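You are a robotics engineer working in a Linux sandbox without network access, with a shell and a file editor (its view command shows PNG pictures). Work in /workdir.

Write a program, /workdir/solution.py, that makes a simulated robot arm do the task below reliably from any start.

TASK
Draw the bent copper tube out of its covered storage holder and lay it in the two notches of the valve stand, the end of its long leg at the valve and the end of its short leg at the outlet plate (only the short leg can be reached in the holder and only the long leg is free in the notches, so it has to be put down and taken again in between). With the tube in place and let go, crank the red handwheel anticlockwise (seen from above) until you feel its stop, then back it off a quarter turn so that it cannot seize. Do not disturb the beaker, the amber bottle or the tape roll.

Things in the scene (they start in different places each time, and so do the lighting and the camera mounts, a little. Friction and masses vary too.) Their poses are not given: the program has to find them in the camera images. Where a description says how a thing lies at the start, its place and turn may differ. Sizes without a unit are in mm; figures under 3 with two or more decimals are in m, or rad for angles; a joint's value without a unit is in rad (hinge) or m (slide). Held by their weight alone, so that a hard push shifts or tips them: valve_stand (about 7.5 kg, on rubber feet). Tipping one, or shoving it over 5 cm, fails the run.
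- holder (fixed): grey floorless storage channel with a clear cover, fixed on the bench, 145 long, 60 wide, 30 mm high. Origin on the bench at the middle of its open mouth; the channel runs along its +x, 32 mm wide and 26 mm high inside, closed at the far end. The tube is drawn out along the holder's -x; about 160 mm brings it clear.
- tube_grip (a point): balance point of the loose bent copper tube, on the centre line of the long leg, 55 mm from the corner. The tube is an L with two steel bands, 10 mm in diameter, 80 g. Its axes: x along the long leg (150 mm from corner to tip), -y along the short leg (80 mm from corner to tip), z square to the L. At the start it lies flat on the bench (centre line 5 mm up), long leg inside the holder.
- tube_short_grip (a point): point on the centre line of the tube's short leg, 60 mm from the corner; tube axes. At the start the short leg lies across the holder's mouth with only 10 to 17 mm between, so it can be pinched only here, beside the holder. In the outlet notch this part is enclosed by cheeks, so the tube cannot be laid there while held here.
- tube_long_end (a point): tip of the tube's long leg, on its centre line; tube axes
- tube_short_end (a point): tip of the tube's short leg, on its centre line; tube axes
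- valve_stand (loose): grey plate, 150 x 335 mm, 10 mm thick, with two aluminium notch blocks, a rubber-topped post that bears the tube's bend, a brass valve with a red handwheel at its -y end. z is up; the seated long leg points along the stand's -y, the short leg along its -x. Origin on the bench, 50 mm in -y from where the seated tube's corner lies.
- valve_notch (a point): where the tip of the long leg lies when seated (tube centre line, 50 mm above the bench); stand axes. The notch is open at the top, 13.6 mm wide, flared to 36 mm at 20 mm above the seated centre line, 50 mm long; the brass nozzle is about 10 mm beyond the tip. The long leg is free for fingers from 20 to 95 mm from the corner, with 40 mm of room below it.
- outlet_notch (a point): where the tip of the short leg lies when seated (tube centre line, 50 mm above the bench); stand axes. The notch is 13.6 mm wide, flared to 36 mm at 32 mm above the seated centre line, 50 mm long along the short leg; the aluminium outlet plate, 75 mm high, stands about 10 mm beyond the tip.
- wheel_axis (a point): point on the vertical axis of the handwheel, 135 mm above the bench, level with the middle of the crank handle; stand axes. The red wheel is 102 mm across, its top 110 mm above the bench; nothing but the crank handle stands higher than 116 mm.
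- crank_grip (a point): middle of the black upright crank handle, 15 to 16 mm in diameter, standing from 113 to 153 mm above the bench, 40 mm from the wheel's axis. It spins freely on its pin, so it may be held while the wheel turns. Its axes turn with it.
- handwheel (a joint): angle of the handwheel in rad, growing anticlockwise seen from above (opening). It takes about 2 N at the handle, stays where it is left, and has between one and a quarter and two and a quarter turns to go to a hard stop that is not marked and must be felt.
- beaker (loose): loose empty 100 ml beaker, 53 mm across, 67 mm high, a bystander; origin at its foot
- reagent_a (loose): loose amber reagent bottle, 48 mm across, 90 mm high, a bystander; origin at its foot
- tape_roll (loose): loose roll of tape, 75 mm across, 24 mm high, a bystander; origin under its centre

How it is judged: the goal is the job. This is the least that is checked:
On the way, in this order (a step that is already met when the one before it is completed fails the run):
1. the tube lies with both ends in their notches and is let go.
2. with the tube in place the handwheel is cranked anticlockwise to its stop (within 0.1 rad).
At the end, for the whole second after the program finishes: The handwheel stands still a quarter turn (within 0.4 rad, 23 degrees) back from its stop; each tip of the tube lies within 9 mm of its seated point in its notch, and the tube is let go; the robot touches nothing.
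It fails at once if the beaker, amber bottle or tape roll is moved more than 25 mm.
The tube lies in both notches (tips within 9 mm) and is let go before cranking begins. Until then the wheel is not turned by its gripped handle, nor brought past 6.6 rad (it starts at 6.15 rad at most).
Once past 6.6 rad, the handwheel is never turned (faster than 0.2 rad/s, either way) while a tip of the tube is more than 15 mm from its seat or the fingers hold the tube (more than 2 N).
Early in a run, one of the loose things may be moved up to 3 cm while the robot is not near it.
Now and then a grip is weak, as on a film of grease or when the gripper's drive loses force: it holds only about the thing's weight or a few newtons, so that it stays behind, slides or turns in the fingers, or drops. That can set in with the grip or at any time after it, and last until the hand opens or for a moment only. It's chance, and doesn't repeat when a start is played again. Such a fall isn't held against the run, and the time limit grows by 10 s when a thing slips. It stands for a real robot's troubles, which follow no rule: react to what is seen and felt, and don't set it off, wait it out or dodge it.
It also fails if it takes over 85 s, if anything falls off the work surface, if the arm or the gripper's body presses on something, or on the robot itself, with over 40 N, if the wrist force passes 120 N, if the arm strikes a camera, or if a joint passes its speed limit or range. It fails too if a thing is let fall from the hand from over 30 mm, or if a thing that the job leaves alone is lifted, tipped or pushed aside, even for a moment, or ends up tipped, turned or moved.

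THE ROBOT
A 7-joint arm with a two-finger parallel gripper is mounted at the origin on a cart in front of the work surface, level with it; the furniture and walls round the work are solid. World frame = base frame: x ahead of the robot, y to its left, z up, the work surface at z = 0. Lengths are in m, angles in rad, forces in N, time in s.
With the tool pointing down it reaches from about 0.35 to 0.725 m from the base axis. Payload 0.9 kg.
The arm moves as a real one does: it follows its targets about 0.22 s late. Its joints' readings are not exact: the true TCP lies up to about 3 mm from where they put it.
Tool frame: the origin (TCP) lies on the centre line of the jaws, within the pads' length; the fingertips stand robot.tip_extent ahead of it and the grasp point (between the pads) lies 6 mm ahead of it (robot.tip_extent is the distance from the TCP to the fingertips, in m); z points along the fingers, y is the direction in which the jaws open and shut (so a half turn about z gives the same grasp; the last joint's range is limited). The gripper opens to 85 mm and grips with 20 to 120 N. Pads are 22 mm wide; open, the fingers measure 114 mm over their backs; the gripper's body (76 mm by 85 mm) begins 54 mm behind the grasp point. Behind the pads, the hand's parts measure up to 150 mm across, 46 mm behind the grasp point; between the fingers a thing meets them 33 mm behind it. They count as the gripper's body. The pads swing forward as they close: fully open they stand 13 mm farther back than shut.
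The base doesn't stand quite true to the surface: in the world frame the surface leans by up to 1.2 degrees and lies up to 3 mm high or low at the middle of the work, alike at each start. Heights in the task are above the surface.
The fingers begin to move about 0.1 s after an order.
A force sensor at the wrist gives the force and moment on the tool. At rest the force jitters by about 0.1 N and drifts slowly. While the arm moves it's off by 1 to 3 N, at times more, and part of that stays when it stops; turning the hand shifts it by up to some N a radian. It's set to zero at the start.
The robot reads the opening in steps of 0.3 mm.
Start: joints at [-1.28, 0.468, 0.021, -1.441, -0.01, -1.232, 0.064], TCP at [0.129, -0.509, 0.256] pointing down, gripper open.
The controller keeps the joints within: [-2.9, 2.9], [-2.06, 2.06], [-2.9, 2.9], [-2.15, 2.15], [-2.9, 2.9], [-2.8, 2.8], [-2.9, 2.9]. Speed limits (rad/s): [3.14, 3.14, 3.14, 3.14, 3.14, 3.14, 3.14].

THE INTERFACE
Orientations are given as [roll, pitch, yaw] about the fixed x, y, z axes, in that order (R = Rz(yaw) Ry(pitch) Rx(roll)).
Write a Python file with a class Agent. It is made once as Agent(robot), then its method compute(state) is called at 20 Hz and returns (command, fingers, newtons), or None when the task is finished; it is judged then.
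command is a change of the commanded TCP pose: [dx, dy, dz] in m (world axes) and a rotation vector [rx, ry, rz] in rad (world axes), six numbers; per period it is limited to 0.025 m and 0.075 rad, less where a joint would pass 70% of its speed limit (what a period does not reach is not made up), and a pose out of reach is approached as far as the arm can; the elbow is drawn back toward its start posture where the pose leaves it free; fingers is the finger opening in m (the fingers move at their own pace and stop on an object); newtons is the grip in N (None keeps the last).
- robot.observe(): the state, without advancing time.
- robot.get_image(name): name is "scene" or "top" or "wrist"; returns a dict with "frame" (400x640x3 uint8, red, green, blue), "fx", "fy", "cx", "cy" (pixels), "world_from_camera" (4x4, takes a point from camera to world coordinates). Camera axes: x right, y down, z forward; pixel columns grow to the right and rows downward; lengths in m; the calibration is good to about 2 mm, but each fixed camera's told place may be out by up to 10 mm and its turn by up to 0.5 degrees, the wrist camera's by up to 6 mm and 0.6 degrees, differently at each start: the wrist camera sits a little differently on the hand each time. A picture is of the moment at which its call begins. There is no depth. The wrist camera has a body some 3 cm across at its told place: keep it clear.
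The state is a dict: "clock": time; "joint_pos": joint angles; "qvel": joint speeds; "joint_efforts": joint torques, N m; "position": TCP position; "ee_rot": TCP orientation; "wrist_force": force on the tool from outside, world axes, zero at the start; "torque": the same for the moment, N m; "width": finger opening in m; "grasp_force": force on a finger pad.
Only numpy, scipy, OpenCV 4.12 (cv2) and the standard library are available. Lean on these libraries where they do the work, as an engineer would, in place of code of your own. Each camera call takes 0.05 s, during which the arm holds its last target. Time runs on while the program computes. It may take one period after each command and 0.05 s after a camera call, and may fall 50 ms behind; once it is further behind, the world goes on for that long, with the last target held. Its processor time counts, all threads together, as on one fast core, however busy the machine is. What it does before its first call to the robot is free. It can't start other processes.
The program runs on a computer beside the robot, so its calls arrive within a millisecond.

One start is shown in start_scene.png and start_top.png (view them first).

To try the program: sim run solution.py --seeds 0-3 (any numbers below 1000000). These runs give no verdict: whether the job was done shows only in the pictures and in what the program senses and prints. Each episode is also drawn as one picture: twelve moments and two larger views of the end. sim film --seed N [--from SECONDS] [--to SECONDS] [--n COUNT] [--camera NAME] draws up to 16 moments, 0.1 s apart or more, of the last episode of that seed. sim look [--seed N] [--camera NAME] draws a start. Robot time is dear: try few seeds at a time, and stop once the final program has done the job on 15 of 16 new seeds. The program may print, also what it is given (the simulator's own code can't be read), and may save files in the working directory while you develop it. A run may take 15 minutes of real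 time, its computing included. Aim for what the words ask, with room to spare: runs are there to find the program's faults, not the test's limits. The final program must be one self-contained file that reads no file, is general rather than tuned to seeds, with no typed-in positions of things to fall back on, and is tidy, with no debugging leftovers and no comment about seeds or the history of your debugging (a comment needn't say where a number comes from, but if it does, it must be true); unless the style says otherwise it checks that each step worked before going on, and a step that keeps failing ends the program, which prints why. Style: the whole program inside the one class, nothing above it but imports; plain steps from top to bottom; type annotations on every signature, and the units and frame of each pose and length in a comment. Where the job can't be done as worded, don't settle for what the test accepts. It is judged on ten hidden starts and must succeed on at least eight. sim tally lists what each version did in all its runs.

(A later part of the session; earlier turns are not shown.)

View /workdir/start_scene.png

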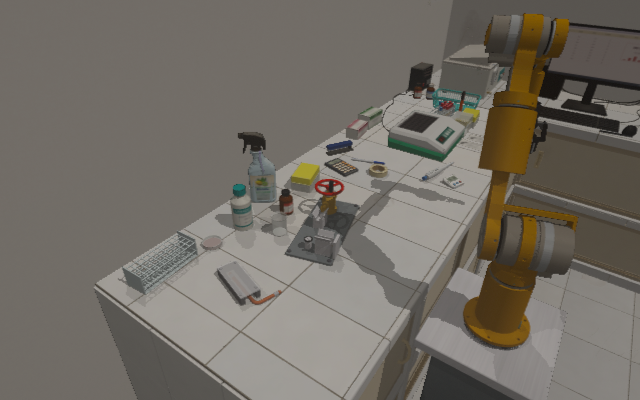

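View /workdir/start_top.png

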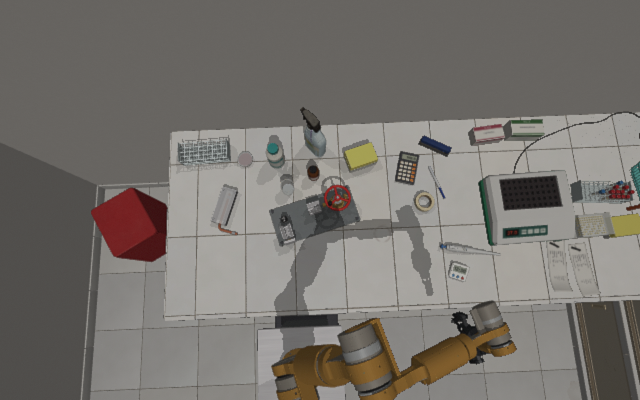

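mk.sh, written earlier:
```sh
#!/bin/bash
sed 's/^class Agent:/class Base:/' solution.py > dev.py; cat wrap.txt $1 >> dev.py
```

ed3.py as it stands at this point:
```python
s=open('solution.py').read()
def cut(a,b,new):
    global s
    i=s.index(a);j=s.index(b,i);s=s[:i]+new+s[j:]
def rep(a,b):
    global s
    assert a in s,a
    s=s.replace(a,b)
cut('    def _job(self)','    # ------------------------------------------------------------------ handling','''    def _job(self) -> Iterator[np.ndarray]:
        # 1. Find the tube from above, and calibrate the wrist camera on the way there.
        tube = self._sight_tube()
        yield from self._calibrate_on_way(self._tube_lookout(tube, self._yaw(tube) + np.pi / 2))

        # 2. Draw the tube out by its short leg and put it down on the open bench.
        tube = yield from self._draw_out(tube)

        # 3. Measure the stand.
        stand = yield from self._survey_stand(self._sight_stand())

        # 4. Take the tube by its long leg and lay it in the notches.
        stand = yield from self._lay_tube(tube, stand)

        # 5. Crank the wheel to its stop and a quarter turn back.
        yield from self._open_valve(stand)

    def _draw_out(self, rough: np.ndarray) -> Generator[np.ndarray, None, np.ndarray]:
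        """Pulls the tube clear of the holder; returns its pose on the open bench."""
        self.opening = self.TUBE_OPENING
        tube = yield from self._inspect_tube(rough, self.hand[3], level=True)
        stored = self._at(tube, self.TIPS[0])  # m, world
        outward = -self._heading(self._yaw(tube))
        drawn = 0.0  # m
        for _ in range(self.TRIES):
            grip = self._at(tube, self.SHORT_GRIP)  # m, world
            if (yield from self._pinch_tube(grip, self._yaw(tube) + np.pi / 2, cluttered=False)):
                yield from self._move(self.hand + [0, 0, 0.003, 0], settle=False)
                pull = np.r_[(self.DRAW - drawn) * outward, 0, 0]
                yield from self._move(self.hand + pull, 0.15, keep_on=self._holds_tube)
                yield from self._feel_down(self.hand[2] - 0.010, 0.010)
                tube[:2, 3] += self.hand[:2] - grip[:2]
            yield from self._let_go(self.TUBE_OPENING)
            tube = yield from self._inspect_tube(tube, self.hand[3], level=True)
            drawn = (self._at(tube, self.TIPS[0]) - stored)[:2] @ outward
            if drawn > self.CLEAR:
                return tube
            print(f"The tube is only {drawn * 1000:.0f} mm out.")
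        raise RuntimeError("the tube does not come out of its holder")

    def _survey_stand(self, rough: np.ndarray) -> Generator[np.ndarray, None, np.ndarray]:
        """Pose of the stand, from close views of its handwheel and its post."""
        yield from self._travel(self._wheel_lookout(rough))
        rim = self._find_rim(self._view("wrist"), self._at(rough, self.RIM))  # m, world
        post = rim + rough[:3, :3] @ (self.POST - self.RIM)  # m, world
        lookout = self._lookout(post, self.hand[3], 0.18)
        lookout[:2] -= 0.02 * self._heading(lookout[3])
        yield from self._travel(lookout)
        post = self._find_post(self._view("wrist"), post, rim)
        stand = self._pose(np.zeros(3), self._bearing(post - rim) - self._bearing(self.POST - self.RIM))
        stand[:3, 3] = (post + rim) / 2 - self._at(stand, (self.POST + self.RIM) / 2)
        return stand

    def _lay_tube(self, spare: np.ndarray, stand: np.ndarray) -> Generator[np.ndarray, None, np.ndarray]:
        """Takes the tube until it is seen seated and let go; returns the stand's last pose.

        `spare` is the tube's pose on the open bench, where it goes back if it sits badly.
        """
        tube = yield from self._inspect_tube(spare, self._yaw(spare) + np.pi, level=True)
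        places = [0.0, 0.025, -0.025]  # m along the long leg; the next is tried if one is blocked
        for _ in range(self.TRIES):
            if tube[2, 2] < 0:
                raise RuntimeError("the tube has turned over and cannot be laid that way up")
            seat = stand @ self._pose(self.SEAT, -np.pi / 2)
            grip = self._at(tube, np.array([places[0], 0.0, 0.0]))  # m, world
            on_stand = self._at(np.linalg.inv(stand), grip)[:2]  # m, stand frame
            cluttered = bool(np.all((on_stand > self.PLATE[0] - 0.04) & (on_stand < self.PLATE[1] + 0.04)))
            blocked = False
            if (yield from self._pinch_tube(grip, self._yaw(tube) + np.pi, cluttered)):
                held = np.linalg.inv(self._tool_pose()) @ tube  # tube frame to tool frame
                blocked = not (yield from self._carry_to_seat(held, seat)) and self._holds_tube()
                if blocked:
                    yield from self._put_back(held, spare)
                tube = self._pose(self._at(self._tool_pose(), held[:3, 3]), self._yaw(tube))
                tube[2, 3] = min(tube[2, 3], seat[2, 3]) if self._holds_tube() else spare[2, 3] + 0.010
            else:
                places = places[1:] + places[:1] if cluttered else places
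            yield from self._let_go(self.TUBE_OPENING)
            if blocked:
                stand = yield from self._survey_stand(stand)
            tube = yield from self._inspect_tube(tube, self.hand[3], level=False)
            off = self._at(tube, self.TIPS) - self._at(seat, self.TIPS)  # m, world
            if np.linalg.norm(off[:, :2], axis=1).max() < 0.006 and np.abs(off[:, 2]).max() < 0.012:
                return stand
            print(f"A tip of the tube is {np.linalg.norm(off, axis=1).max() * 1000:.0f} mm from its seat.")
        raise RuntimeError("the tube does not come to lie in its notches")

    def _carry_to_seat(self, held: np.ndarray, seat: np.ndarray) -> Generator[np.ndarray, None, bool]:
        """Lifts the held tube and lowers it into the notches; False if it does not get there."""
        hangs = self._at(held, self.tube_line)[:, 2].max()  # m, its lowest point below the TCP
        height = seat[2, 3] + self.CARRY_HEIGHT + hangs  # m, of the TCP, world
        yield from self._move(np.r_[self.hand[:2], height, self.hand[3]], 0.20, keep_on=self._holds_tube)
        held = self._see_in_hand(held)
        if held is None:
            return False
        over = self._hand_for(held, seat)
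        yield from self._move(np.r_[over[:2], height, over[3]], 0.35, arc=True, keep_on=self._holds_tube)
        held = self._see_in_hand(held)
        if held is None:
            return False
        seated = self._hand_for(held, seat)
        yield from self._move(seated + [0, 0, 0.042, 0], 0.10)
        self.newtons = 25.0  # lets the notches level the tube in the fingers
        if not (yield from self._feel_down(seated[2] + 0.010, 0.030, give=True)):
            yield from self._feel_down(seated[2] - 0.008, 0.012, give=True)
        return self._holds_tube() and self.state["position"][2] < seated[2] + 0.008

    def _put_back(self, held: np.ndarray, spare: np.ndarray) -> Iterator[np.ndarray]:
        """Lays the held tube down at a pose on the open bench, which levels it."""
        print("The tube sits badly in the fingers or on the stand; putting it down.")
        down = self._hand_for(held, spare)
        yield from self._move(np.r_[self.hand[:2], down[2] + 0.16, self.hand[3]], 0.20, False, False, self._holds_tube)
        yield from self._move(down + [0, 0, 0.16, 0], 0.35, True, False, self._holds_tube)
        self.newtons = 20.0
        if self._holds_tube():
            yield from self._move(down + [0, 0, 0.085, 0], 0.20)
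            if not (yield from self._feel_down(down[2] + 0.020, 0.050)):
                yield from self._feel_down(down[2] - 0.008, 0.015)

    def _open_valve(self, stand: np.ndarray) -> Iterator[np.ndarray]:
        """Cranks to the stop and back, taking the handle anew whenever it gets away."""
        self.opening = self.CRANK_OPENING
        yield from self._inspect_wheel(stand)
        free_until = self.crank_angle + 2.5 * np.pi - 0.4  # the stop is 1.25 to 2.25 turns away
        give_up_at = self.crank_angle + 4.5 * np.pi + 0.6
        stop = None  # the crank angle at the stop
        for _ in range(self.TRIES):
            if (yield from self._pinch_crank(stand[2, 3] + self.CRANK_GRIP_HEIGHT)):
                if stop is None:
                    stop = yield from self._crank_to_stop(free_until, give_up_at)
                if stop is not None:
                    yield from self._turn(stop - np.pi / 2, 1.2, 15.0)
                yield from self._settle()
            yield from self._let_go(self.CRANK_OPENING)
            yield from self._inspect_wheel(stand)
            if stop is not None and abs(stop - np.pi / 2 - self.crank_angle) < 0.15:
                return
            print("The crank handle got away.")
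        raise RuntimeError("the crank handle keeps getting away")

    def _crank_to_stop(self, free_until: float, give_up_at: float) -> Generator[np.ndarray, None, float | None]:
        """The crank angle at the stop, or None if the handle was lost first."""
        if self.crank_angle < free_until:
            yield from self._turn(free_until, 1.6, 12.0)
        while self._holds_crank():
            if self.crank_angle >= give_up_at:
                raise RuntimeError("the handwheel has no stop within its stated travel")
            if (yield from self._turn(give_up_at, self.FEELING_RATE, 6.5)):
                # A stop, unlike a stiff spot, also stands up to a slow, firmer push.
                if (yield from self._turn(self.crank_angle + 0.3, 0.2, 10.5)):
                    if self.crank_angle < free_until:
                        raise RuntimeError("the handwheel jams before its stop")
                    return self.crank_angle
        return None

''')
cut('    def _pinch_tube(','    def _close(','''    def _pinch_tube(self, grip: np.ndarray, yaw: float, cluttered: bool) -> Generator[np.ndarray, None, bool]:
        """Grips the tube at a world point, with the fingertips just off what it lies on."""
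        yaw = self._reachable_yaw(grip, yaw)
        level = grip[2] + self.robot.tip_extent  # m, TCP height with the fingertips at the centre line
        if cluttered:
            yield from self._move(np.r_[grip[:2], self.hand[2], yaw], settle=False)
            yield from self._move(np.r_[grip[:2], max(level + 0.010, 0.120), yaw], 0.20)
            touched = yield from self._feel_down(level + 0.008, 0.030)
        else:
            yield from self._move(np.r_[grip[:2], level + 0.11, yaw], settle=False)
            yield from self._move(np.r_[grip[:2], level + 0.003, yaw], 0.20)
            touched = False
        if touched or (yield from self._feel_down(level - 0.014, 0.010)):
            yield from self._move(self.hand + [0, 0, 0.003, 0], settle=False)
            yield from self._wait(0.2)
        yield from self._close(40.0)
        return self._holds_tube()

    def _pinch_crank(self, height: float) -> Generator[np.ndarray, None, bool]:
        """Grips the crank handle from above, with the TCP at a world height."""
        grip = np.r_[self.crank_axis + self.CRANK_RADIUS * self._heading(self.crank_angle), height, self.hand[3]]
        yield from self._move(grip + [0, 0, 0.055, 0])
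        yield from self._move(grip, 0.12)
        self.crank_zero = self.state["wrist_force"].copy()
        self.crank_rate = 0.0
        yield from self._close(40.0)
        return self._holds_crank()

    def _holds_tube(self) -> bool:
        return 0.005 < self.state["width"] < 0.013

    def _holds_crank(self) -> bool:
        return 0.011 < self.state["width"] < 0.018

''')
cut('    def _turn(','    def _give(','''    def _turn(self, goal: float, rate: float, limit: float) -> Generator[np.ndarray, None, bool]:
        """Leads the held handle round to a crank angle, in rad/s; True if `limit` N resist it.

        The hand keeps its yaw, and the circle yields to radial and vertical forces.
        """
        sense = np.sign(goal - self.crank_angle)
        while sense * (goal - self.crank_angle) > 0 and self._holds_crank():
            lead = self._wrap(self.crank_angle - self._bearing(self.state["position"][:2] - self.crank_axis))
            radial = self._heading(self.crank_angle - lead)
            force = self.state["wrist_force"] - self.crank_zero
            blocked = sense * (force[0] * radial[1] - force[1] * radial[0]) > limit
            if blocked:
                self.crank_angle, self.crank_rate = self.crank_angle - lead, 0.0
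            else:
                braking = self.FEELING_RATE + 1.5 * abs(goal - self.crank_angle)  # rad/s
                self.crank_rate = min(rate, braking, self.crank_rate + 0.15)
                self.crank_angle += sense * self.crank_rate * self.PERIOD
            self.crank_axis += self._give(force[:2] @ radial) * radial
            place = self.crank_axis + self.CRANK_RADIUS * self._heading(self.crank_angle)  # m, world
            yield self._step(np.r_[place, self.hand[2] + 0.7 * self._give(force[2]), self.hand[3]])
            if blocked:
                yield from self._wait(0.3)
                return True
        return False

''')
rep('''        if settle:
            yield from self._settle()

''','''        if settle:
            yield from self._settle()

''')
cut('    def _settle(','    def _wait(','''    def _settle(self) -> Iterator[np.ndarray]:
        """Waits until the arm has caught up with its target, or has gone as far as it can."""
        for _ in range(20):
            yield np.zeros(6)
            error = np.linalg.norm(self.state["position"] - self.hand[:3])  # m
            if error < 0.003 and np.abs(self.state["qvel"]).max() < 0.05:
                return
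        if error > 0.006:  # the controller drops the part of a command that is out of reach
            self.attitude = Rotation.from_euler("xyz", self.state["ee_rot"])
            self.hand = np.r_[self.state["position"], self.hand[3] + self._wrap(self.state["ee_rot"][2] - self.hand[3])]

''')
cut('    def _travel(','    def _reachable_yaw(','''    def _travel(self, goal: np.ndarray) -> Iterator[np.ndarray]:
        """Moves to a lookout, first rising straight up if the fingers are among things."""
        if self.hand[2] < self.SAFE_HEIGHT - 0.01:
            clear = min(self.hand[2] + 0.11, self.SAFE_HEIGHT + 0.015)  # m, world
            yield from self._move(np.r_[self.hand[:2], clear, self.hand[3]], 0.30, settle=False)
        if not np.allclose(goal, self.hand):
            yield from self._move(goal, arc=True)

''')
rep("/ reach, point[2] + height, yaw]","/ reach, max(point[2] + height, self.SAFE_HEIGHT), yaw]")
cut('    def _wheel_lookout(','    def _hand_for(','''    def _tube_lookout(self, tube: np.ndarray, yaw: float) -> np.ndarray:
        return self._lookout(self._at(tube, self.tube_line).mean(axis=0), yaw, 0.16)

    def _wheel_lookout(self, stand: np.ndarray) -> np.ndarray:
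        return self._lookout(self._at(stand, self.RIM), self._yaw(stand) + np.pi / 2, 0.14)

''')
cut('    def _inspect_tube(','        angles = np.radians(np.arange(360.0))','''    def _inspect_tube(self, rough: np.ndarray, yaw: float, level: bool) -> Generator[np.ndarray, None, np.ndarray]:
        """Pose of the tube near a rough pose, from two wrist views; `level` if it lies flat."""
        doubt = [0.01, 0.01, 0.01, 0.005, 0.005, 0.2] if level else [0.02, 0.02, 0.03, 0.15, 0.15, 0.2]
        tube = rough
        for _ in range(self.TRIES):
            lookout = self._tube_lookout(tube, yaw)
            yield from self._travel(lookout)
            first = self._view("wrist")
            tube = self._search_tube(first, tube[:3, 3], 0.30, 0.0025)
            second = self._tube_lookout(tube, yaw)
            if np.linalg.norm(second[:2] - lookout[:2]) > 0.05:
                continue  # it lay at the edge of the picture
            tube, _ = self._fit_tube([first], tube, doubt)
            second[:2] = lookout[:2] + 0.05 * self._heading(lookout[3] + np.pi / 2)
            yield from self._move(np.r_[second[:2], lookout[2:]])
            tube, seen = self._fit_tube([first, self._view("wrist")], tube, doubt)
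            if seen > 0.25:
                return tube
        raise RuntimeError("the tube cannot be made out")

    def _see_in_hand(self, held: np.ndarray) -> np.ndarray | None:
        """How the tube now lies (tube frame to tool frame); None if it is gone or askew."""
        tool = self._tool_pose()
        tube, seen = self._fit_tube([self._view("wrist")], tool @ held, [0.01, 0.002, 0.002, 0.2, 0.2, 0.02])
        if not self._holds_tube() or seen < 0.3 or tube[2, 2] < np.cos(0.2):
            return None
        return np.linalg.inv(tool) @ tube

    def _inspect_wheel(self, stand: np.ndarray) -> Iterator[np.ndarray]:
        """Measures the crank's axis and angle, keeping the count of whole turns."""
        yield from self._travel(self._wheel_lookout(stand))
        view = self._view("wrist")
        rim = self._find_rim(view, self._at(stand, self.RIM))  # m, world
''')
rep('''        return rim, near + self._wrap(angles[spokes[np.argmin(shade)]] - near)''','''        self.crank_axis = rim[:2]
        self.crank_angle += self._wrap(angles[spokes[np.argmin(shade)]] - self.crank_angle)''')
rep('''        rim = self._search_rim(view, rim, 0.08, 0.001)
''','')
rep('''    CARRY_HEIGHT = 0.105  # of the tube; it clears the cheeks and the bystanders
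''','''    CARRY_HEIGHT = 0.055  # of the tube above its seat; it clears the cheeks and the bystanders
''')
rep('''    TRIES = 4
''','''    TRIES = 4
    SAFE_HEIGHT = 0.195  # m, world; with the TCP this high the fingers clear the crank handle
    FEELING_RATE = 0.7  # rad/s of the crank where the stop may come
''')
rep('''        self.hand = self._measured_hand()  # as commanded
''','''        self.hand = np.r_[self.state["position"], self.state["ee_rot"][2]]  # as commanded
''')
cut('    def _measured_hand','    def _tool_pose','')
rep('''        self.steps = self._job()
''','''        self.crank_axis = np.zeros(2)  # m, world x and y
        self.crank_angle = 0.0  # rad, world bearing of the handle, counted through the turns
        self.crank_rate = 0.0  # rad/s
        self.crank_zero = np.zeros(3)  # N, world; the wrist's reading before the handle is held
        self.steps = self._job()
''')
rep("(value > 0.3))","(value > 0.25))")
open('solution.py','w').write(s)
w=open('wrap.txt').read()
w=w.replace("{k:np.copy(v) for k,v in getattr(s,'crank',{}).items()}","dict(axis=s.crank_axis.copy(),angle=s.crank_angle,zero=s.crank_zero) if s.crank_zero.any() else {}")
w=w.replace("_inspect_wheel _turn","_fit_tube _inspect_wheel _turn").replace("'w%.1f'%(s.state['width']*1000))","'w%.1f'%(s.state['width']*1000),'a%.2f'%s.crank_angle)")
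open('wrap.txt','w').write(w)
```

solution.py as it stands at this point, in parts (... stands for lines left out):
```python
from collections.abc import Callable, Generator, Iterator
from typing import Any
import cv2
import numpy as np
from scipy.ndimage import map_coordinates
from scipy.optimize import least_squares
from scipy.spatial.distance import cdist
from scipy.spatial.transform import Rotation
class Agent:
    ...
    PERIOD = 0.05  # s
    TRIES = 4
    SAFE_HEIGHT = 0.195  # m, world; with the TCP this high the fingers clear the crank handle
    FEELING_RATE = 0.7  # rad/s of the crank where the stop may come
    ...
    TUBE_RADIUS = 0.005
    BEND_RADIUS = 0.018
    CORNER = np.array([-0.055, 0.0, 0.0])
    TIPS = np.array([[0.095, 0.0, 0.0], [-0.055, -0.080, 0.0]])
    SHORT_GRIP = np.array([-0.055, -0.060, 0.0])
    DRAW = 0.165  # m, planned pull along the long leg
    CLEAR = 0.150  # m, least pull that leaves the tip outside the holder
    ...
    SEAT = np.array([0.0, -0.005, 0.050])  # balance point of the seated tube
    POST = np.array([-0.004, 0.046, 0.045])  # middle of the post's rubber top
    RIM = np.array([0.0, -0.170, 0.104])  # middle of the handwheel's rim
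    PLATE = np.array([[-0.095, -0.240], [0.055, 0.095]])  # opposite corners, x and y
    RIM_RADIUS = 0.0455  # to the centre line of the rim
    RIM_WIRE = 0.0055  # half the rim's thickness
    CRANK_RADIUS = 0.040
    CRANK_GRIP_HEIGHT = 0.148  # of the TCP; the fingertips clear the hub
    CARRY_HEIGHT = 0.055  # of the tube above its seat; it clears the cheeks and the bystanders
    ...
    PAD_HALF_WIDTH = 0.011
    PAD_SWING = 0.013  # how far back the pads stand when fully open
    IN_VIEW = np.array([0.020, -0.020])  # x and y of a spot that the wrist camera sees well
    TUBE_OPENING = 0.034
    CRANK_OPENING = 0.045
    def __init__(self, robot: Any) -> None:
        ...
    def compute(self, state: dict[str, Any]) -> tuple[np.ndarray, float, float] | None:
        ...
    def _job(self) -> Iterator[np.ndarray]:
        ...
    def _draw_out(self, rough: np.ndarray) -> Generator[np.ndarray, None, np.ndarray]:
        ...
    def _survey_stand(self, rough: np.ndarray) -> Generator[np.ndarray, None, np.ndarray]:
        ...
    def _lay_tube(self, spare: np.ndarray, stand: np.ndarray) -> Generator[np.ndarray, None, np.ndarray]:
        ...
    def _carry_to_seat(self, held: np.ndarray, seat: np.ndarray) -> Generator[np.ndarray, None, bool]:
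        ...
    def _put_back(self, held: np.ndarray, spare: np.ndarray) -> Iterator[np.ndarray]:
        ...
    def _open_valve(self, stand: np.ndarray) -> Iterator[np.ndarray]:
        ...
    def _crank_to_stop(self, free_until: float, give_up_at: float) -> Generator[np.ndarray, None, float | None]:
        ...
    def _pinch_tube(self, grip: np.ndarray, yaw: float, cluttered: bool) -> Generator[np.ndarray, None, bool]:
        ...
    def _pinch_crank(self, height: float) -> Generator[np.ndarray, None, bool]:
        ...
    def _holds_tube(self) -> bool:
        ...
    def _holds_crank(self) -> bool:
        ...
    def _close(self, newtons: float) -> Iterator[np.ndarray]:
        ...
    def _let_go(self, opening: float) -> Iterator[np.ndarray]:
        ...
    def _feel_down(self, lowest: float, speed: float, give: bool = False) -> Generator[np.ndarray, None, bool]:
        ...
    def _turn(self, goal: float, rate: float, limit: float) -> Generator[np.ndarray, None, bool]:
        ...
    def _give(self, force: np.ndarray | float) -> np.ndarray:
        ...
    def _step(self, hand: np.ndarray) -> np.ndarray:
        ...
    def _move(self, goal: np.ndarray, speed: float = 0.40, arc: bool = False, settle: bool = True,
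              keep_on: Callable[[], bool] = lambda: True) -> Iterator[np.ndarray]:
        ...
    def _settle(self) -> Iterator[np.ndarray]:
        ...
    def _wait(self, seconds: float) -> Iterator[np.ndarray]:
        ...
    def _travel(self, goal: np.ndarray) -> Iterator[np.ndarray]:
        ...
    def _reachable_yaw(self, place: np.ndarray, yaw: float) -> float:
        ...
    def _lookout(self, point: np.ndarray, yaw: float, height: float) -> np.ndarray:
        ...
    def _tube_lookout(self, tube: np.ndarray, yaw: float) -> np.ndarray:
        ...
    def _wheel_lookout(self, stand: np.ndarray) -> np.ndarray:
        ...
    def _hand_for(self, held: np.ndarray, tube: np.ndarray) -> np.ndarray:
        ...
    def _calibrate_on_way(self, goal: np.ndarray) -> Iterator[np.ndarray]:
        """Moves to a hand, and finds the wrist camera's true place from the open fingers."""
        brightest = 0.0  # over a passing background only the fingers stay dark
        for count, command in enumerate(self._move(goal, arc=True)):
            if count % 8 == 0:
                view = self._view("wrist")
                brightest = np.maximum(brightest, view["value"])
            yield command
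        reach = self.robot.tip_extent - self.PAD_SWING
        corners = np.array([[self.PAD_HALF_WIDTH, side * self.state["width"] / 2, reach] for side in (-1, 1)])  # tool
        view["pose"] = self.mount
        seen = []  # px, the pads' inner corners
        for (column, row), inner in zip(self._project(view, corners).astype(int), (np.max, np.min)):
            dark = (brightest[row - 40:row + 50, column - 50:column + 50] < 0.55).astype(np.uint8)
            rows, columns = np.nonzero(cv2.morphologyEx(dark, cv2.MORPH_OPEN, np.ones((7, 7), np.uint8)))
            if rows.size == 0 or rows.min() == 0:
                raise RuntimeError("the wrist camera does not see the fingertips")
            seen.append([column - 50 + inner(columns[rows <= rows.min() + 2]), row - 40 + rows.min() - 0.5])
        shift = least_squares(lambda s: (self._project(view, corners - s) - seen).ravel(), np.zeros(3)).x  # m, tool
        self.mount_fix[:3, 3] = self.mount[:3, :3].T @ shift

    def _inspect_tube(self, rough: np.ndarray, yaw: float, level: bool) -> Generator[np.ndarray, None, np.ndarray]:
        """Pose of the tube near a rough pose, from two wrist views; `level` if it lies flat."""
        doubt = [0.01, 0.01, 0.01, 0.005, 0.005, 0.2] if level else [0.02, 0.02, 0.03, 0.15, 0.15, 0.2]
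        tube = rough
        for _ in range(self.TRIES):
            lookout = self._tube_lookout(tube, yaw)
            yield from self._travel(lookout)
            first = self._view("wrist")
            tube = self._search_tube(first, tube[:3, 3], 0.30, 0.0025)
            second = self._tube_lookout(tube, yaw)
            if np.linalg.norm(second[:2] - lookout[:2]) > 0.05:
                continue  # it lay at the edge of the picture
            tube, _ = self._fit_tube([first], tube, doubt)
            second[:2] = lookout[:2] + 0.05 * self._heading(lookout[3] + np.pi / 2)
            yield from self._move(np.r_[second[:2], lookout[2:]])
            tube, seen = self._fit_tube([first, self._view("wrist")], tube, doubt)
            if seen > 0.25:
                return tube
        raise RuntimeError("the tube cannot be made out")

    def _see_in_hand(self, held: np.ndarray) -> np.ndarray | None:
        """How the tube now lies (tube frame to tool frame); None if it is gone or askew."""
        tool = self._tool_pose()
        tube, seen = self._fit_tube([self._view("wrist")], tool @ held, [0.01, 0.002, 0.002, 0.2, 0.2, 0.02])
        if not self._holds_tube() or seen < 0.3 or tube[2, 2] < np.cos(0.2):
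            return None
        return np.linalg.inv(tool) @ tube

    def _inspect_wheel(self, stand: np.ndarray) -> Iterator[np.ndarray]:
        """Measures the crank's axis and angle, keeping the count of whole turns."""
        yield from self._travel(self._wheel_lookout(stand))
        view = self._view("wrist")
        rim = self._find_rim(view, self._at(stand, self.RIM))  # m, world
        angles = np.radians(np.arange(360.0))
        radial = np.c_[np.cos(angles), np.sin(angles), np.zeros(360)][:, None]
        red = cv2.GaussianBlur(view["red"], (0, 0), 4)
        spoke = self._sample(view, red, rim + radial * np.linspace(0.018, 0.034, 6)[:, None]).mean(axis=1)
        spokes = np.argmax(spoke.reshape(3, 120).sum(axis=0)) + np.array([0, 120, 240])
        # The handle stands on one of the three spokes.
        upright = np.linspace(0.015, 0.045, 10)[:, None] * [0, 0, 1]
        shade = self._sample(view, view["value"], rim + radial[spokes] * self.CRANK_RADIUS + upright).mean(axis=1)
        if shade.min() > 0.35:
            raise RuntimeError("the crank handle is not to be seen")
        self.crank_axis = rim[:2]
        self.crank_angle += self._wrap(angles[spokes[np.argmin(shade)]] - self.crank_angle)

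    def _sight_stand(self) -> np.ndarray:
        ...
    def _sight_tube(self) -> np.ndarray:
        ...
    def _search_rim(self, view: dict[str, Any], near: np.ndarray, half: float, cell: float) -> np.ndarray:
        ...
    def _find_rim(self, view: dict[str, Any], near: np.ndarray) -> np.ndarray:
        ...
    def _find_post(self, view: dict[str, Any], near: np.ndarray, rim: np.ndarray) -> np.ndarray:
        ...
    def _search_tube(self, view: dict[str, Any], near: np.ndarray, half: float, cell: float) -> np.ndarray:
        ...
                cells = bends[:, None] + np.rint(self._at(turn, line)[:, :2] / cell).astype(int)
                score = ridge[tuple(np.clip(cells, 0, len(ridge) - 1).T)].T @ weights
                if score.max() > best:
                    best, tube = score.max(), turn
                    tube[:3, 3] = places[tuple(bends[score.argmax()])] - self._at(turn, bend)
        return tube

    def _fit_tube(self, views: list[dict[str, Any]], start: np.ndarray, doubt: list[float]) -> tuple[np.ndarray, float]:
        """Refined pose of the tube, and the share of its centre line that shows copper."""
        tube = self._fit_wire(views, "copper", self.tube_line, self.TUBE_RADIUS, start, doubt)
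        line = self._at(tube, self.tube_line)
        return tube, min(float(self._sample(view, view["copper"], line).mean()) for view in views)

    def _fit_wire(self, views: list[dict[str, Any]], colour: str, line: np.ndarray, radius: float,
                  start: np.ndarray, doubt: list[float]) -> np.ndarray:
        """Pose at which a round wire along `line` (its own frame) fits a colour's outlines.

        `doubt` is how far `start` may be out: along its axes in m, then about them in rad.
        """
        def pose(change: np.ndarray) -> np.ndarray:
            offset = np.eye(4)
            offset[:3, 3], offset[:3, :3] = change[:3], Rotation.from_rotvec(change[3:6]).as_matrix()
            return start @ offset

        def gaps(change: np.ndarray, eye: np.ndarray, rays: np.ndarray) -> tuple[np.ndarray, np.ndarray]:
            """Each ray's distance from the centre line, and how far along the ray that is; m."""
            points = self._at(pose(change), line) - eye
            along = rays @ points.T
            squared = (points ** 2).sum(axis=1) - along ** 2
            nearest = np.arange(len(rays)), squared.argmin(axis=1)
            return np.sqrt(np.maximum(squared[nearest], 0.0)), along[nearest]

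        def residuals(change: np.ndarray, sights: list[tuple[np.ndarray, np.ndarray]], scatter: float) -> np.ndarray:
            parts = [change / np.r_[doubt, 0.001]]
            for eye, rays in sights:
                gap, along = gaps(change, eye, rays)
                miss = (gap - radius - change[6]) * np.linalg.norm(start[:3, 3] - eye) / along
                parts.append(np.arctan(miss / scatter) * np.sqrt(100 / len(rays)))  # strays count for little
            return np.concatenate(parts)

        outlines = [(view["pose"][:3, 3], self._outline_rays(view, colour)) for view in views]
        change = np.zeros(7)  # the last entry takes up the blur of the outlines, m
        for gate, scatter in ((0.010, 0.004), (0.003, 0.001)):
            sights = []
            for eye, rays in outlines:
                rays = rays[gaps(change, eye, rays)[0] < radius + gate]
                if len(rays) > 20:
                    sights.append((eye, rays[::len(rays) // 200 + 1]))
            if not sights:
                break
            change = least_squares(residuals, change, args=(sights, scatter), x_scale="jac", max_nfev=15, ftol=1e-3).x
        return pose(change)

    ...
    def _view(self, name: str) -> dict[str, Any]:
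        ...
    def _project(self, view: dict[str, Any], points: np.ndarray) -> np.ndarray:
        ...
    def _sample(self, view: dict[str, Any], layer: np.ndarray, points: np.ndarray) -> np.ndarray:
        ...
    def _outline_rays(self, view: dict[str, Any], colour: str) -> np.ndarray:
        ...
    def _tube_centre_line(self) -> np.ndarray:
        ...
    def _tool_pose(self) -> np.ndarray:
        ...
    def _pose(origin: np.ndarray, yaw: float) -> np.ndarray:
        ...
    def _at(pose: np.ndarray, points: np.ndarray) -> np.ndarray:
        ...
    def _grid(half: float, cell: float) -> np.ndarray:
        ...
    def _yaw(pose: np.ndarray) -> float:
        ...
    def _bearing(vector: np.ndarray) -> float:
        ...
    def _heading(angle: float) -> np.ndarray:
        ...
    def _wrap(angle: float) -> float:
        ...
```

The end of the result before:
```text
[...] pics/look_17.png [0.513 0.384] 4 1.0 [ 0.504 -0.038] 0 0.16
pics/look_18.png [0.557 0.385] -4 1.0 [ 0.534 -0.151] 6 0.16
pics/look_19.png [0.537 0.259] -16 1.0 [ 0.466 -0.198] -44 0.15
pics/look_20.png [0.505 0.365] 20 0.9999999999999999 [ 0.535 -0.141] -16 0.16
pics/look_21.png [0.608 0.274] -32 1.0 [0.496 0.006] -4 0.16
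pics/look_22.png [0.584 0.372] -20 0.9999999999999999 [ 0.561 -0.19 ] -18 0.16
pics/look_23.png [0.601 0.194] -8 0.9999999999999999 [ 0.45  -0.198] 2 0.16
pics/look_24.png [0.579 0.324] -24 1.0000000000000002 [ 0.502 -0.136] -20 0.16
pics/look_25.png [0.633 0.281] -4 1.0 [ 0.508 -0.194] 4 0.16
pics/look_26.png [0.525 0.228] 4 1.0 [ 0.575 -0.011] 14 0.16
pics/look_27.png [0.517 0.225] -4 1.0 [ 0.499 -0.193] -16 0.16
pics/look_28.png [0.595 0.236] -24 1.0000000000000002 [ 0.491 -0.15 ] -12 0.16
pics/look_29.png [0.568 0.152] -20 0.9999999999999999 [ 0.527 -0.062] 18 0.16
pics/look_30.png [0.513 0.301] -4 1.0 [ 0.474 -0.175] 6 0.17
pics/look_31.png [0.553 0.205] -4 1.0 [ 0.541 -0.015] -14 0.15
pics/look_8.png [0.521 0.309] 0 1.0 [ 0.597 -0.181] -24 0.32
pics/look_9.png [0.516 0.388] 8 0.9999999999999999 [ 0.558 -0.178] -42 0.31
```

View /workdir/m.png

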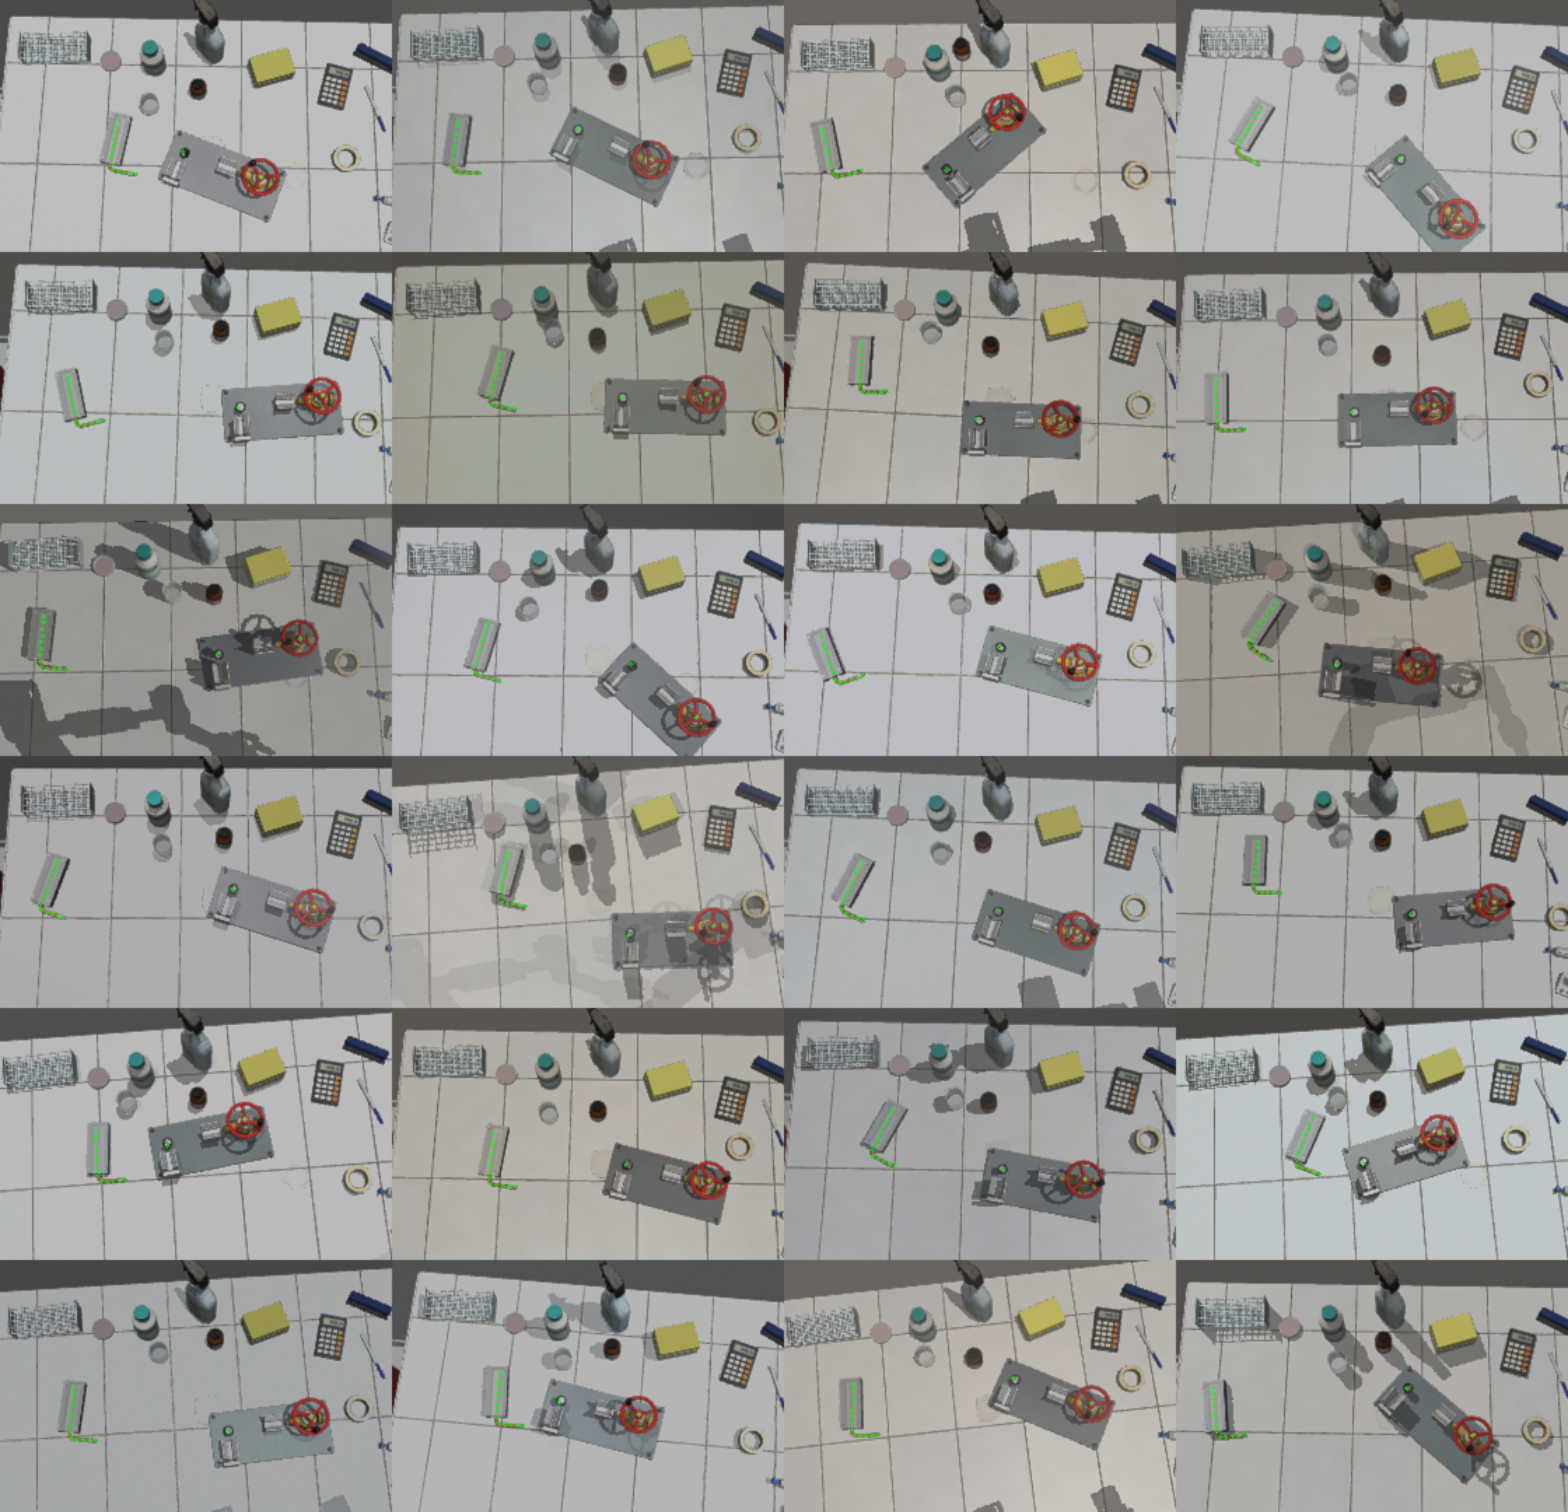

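```bash
cd /workdir; cat > ed4.py <<'E'
exec(open('ed3.py').read().split("cut('    def _job")[0])
rep('''        tube, seen = self._fit_tube([self._view("wrist")], tool @ held, [0.01, 0.002, 0.002, 0.2, 0.2, 0.02])
        if not self._holds_tube() or seen < 0.3 or tube[2, 2] < np.cos(0.2):
            return None
        return np.linalg.inv(tool) @ tube
''','''        view = self._view("wrist")
        tube = self._fit_tube([view], tool @ held, [0.01, 0.002, 0.002, 0.2, 0.2, 0.02])
        held = np.linalg.inv(tool) @ tube
        ahead = self.tube_line[self._at(held, self.tube_line)[:, 0] > 0.02]  # on the camera's side
        seen = self._sample(view, view["copper"], self._at(tube, ahead)).mean()
        return held if self._holds_tube() and seen > 0.6 and tube[2, 2] > np.cos(0.2) else None
''')
rep("tube, _ = self._fit_tube([first], tube, doubt)","tube = self._fit_tube([first], tube, doubt)")
rep('''            second[:2] = lookout[:2] + 0.05 * self._heading(lookout[3] + np.pi / 2)
            yield from self._move(np.r_[second[:2], lookout[2:]])
            tube, seen = self._fit_tube([first, self._view("wrist")], tube, doubt)
            if seen > 0.25:
''','''            aside = 0.05 * self._heading(lookout[3] + np.pi / 2)  # m, world
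            yield from self._move(lookout + np.r_[aside * np.sign(aside @ lookout[:2]) * -1, 0, 0])
            views = [first, self._view("wrist")]
            tube = self._fit_tube(views, tube, doubt)
            if all(self._sample(view, view["copper"], self._at(tube, self.tube_line)).mean() > 0.25 for view in views):
''')
rep('''lookout + np.r_[aside * np.sign(aside @ lookout[:2]) * -1, 0, 0])''','''lookout + np.r_[aside if np.linalg.norm(lookout[:2] + aside) > 0.37 else -aside, 0, 0])''')
rep('''            second = self._tube_lookout(tube, yaw)
            if np.linalg.norm(second[:2] - lookout[:2]) > 0.05:''','''            if np.linalg.norm(self._tube_lookout(tube, yaw)[:2] - lookout[:2]) > 0.05:''')
cut('    def _fit_tube(','    def _fit_wire(','''    def _fit_tube(self, views: list[dict[str, Any]], start: np.ndarray, doubt: list[float]) -> np.ndarray:
        return self._fit_wire(views, "copper", self.tube_line, self.TUBE_RADIUS, start, doubt)

''')
open('solution.py','w').write(s)
E
python3 ed4.py; sed -i 's/_fit_tube _inspect_wheel/_inspect_wheel/' wrap.txt; ./mk.sh; for s in 15 22 23; do sim run dev.py --seeds $s; done
```

```text
seed 15: ran (55.33 s, 0.07 s of it while the program computed)
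  peaks (forces smoothed over 0.04 s; joint_speed as a share of its limit): {'wrist_N': 39.54, 'joint_speed': 0.21}
  printed:
    0.1 _sight_tube [  0.5789   0.3203   0.005    0.       0.     -24.    ]
    6.2 _inspect_tube [  0.5805   0.3188   0.0013  -0.0481  -0.0072 -23.3334] tcp [0.5317 0.3038 0.1963] w33.9 a0.00
    9.0 _feel_down True tcp [0.5062 0.2852 0.0208] w33.9 a0.00
    9.7 _pinch_tube True tcp [0.506  0.2851 0.0236] w7.7 a0.00
    12.6 _feel_down True tcp [0.355  0.3507 0.0181] w9.3 a0.00
    15.0 _inspect_tube [  0.4278   0.3843  -0.0026   0.0462  -0.0983 -23.6024] tcp [0.384  0.3674 0.1956] w33.9 a0.00
    15.0 _sight_stand [  0.5143  -0.1339   0.       0.       0.     -46.    ]
    19.3 _survey_stand [  0.517   -0.1407  -0.0042   0.       0.     -46.8426] tcp [ 0.5292 -0.1485  0.222 ] w33.9 a0.00
    23.4 _inspect_tube [  0.4287   0.3835  -0.0006   0.0145  -0.1272 -23.3101] tcp [0.4224 0.3379 0.196 ] w33.9 a0.00
    26.2 _feel_down True tcp [0.4287 0.3832 0.0185] w33.9 a0.00
    26.9 _pinch_tube True tcp [0.4287 0.3831 0.0216] w7.7 a0.00
    28.0 _see_in_hand [   0.0041    0.0016    0.022   177.455    -1.7831 -179.8725]
    31.0 _see_in_hand [   0.0018   -0.0001    0.0229 -176.8931    1.2294 -179.5334]
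    33.6 _feel_down False tcp [ 0.5124 -0.146   0.079 ] w7.7 a0.00
    34.0 _feel_down True tcp [ 0.5125 -0.146   0.0713] w7.7 a0.00
    36.3 _inspect_tube [   0.5124   -0.1452    0.046     1.1261   -0.3911 -136.9307] tcp [ 0.4677 -0.15    0.2067] w33.9 a0.00
    37.4 _inspect_wheel None tcp [ 0.3923 -0.2841  0.2395] w45.1 a2.18
    44.8 _turn False tcp [ 0.3522 -0.2583  0.1447] w13.8 a9.67
    50.3 _turn True tcp [ 0.4247 -0.2336  0.1466] w13.8 a13.16
    50.7 _turn True tcp [ 0.4247 -0.2336  0.1466] w13.8 a13.16
    50.7 _crank_to_stop 13.164064388573953 tcp [ 0.4247 -0.2336  0.1466] w13.8 a13.16
    52.3 _turn False tcp [ 0.4203 -0.2862  0.1461] w13.8 a11.56
    54.0 _inspect_wheel None tcp [ 0.3942 -0.2862  0.2398] w45.1 a11.59
    Done: the tube is seated and the valve stands a quarter turn from its stop.
    d/run001.pkl shift [-0.0007  0.0055  0.0044] maxq [1.2796 0.8534 0.498  1.8928 0.3324 1.2971 1.9204]
seed 15 drawn, picture: /workdir/pics/film_4_15.png
1 run
seed 22: ran (46.17 s, 0.07 s of it while the program computed)
  peaks (forces smoothed over 0.04 s; joint_speed as a share of its limit): {'wrist_N': 23.35, 'joint_speed': 0.35}
  printed:
    0.1 _sight_tube [ 0.5212  0.3753  0.005   0.      0.     28.    ]
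    6.5 _inspect_tube [ 0.5225  0.3795 -0.0015 -0.0487 -0.0102 24.3065] tcp [0.5046 0.3279 0.196 ] w33.9 a0.00
    9.0 _feel_down True tcp [0.497  0.3018 0.0205] w33.9 a0.00
    9.7 _pinch_tube True tcp [0.4968 0.3017 0.0234] w7.7 a0.00
    12.4 _feel_down True tcp [0.3464 0.2337 0.0197] w7.7 a0.00
    15.0 _inspect_tube [ 0.3721  0.3117 -0.0032  0.0278 -0.0992 24.0522] tcp [0.3546 0.2661 0.1953] w33.9 a0.00
    15.0 _sight_stand [  0.5971  -0.163    0.       0.       0.     -14.    ]
    19.6 _survey_stand [  0.6004  -0.154   -0.0009   0.       0.     -13.5542] tcp [ 0.6183 -0.1552  0.2249] w33.9 a0.00
    22.6 _inspect_tube [ 0.3745  0.3104 -0.0035  0.1154 -0.0677 24.2171] tcp [0.3422 0.3133 0.196 ] w33.9 a0.00
    25.2 _feel_down True tcp [0.3746 0.3101 0.0176] w33.9 a0.00
    25.9 _pinch_tube True tcp [0.3745 0.31   0.0206] w7.7 a0.00
    27.0 _see_in_hand [  0.001   -0.001    0.0243 179.9569   0.981   -0.2632]
    30.0 _see_in_hand None
    The tube sits badly in the fingers or on the stand; putting it down.
    35.8 _feel_down False tcp [0.372  0.311  0.0421] w0.0 a0.00
    36.3 _feel_down True tcp [0.3718 0.3109 0.0277] w-0.0 a0.00
    41.3 _survey_stand [  0.6002  -0.154   -0.0007   0.       0.     -13.5256] tcp [ 0.6171 -0.1548  0.2246] w33.9 a0.00
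    44.8 _inspect_tube [  0.3757   0.34    -0.0032 179.018   -0.1417  18.6178] tcp [0.3369 0.3392 0.1956] w33.9 a0.00
    A tip of the tube is 634 mm from its seat.
    Stopped: the tube has turned over and cannot be laid that way up.
    d/run002.pkl shift [ 0.0023 -0.0006 -0.0007] maxq [1.2796 0.8667 0.6049 2.0251 0.4062 1.4903 1.8344]
seed 22 drawn, picture: /workdir/pics/film_5_22.png
1 run
seed 23: ran (56.68 s, 0.12 s of it while the program computed)
  peaks (forces smoothed over 0.04 s; joint_speed as a share of its limit): {'wrist_N': 27.6, 'joint_speed': 0.29}
  printed:
    0.1 _sight_tube [  0.6482   0.254    0.005    0.       0.     -32.    ]
    6.1 _inspect_tube [  0.6443   0.2621   0.0027   0.      -0.0086 -34.88  ] tcp [0.5991 0.244  0.1959] w33.9 a0.00
    8.8 _feel_down True tcp [0.5647 0.2439 0.0222] w33.9 a0.00
    9.6 _pinch_tube True tcp [0.5646 0.244  0.025 ] w7.7 a0.00
    12.3 _feel_down True tcp [0.4296 0.3384 0.0209] w7.7 a0.00
    14.8 _inspect_tube [  0.5088   0.3555  -0.0016   0.0722  -0.1157 -35.3255] tcp [0.4616 0.3488 0.1956] w33.9 a0.00
    14.8 _sight_stand [  0.5335  -0.0406   0.       0.       0.     -10.    ]
    18.2 _survey_stand [ 0.5339 -0.033  -0.0025  0.      0.     -9.1936] tcp [ 0.5537 -0.0327  0.2239] w33.9 a0.00
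    21.6 _inspect_tube [  0.5085   0.3569   0.       0.0196  -0.1339 -35.0149] tcp [0.4951 0.311  0.1952] w33.9 a0.00
    24.2 _feel_down True tcp [0.5079 0.3561 0.0205] w33.9 a0.00
    24.9 _pinch_tube True tcp [0.5082 0.3564 0.0231] w7.7 a0.00
    25.9 _see_in_hand [   0.0003    0.0007    0.0252  178.344     0.2707 -179.5999]
    28.5 _see_in_hand [   0.0002    0.0008    0.0264  178.182    -0.2852 -179.5731]
    30.4 _feel_down False tcp [ 0.5323 -0.0383  0.0838] w7.7 a0.00
    31.4 _feel_down True tcp [ 0.5326 -0.0384  0.0696] w7.7 a0.00
    33.6 _inspect_tube [  0.5338  -0.0386   0.0469   1.9969  -0.5043 -98.7477] tcp [ 0.4892 -0.0623  0.2075] w33.9 a0.00
    34.8 _inspect_wheel None tcp [ 0.523  -0.2219  0.2422] w45.1 a0.63
    42.0 _turn False tcp [ 0.5023 -0.1586  0.1456] w13.8 a8.11
    50.8 _turn True tcp [ 0.5164 -0.1602  0.1464] w13.8 a13.80
    52.0 _turn True tcp [ 0.5165 -0.1604  0.1461] w13.8 a13.81
    52.0 _crank_to_stop 13.811131314809673 tcp [ 0.5165 -0.1604  0.1461] w13.8 a13.81
    53.6 _turn False tcp [ 0.5443 -0.2063  0.1468] w13.8 a12.21
    55.2 _inspect_wheel None tcp [ 0.5242 -0.2237  0.2405] w45.1 a12.18
    Done: the tube is seated and the valve stands a quarter turn from its stop.
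    d/run003.pkl shift [ 0.0013 -0.0003  0.0061] maxq [1.2796 0.9197 0.4878 1.6698 0.3513 1.3833 1.829 ]
seed 23 drawn, picture: /workdir/pics/film_6_23.png
1 run
```

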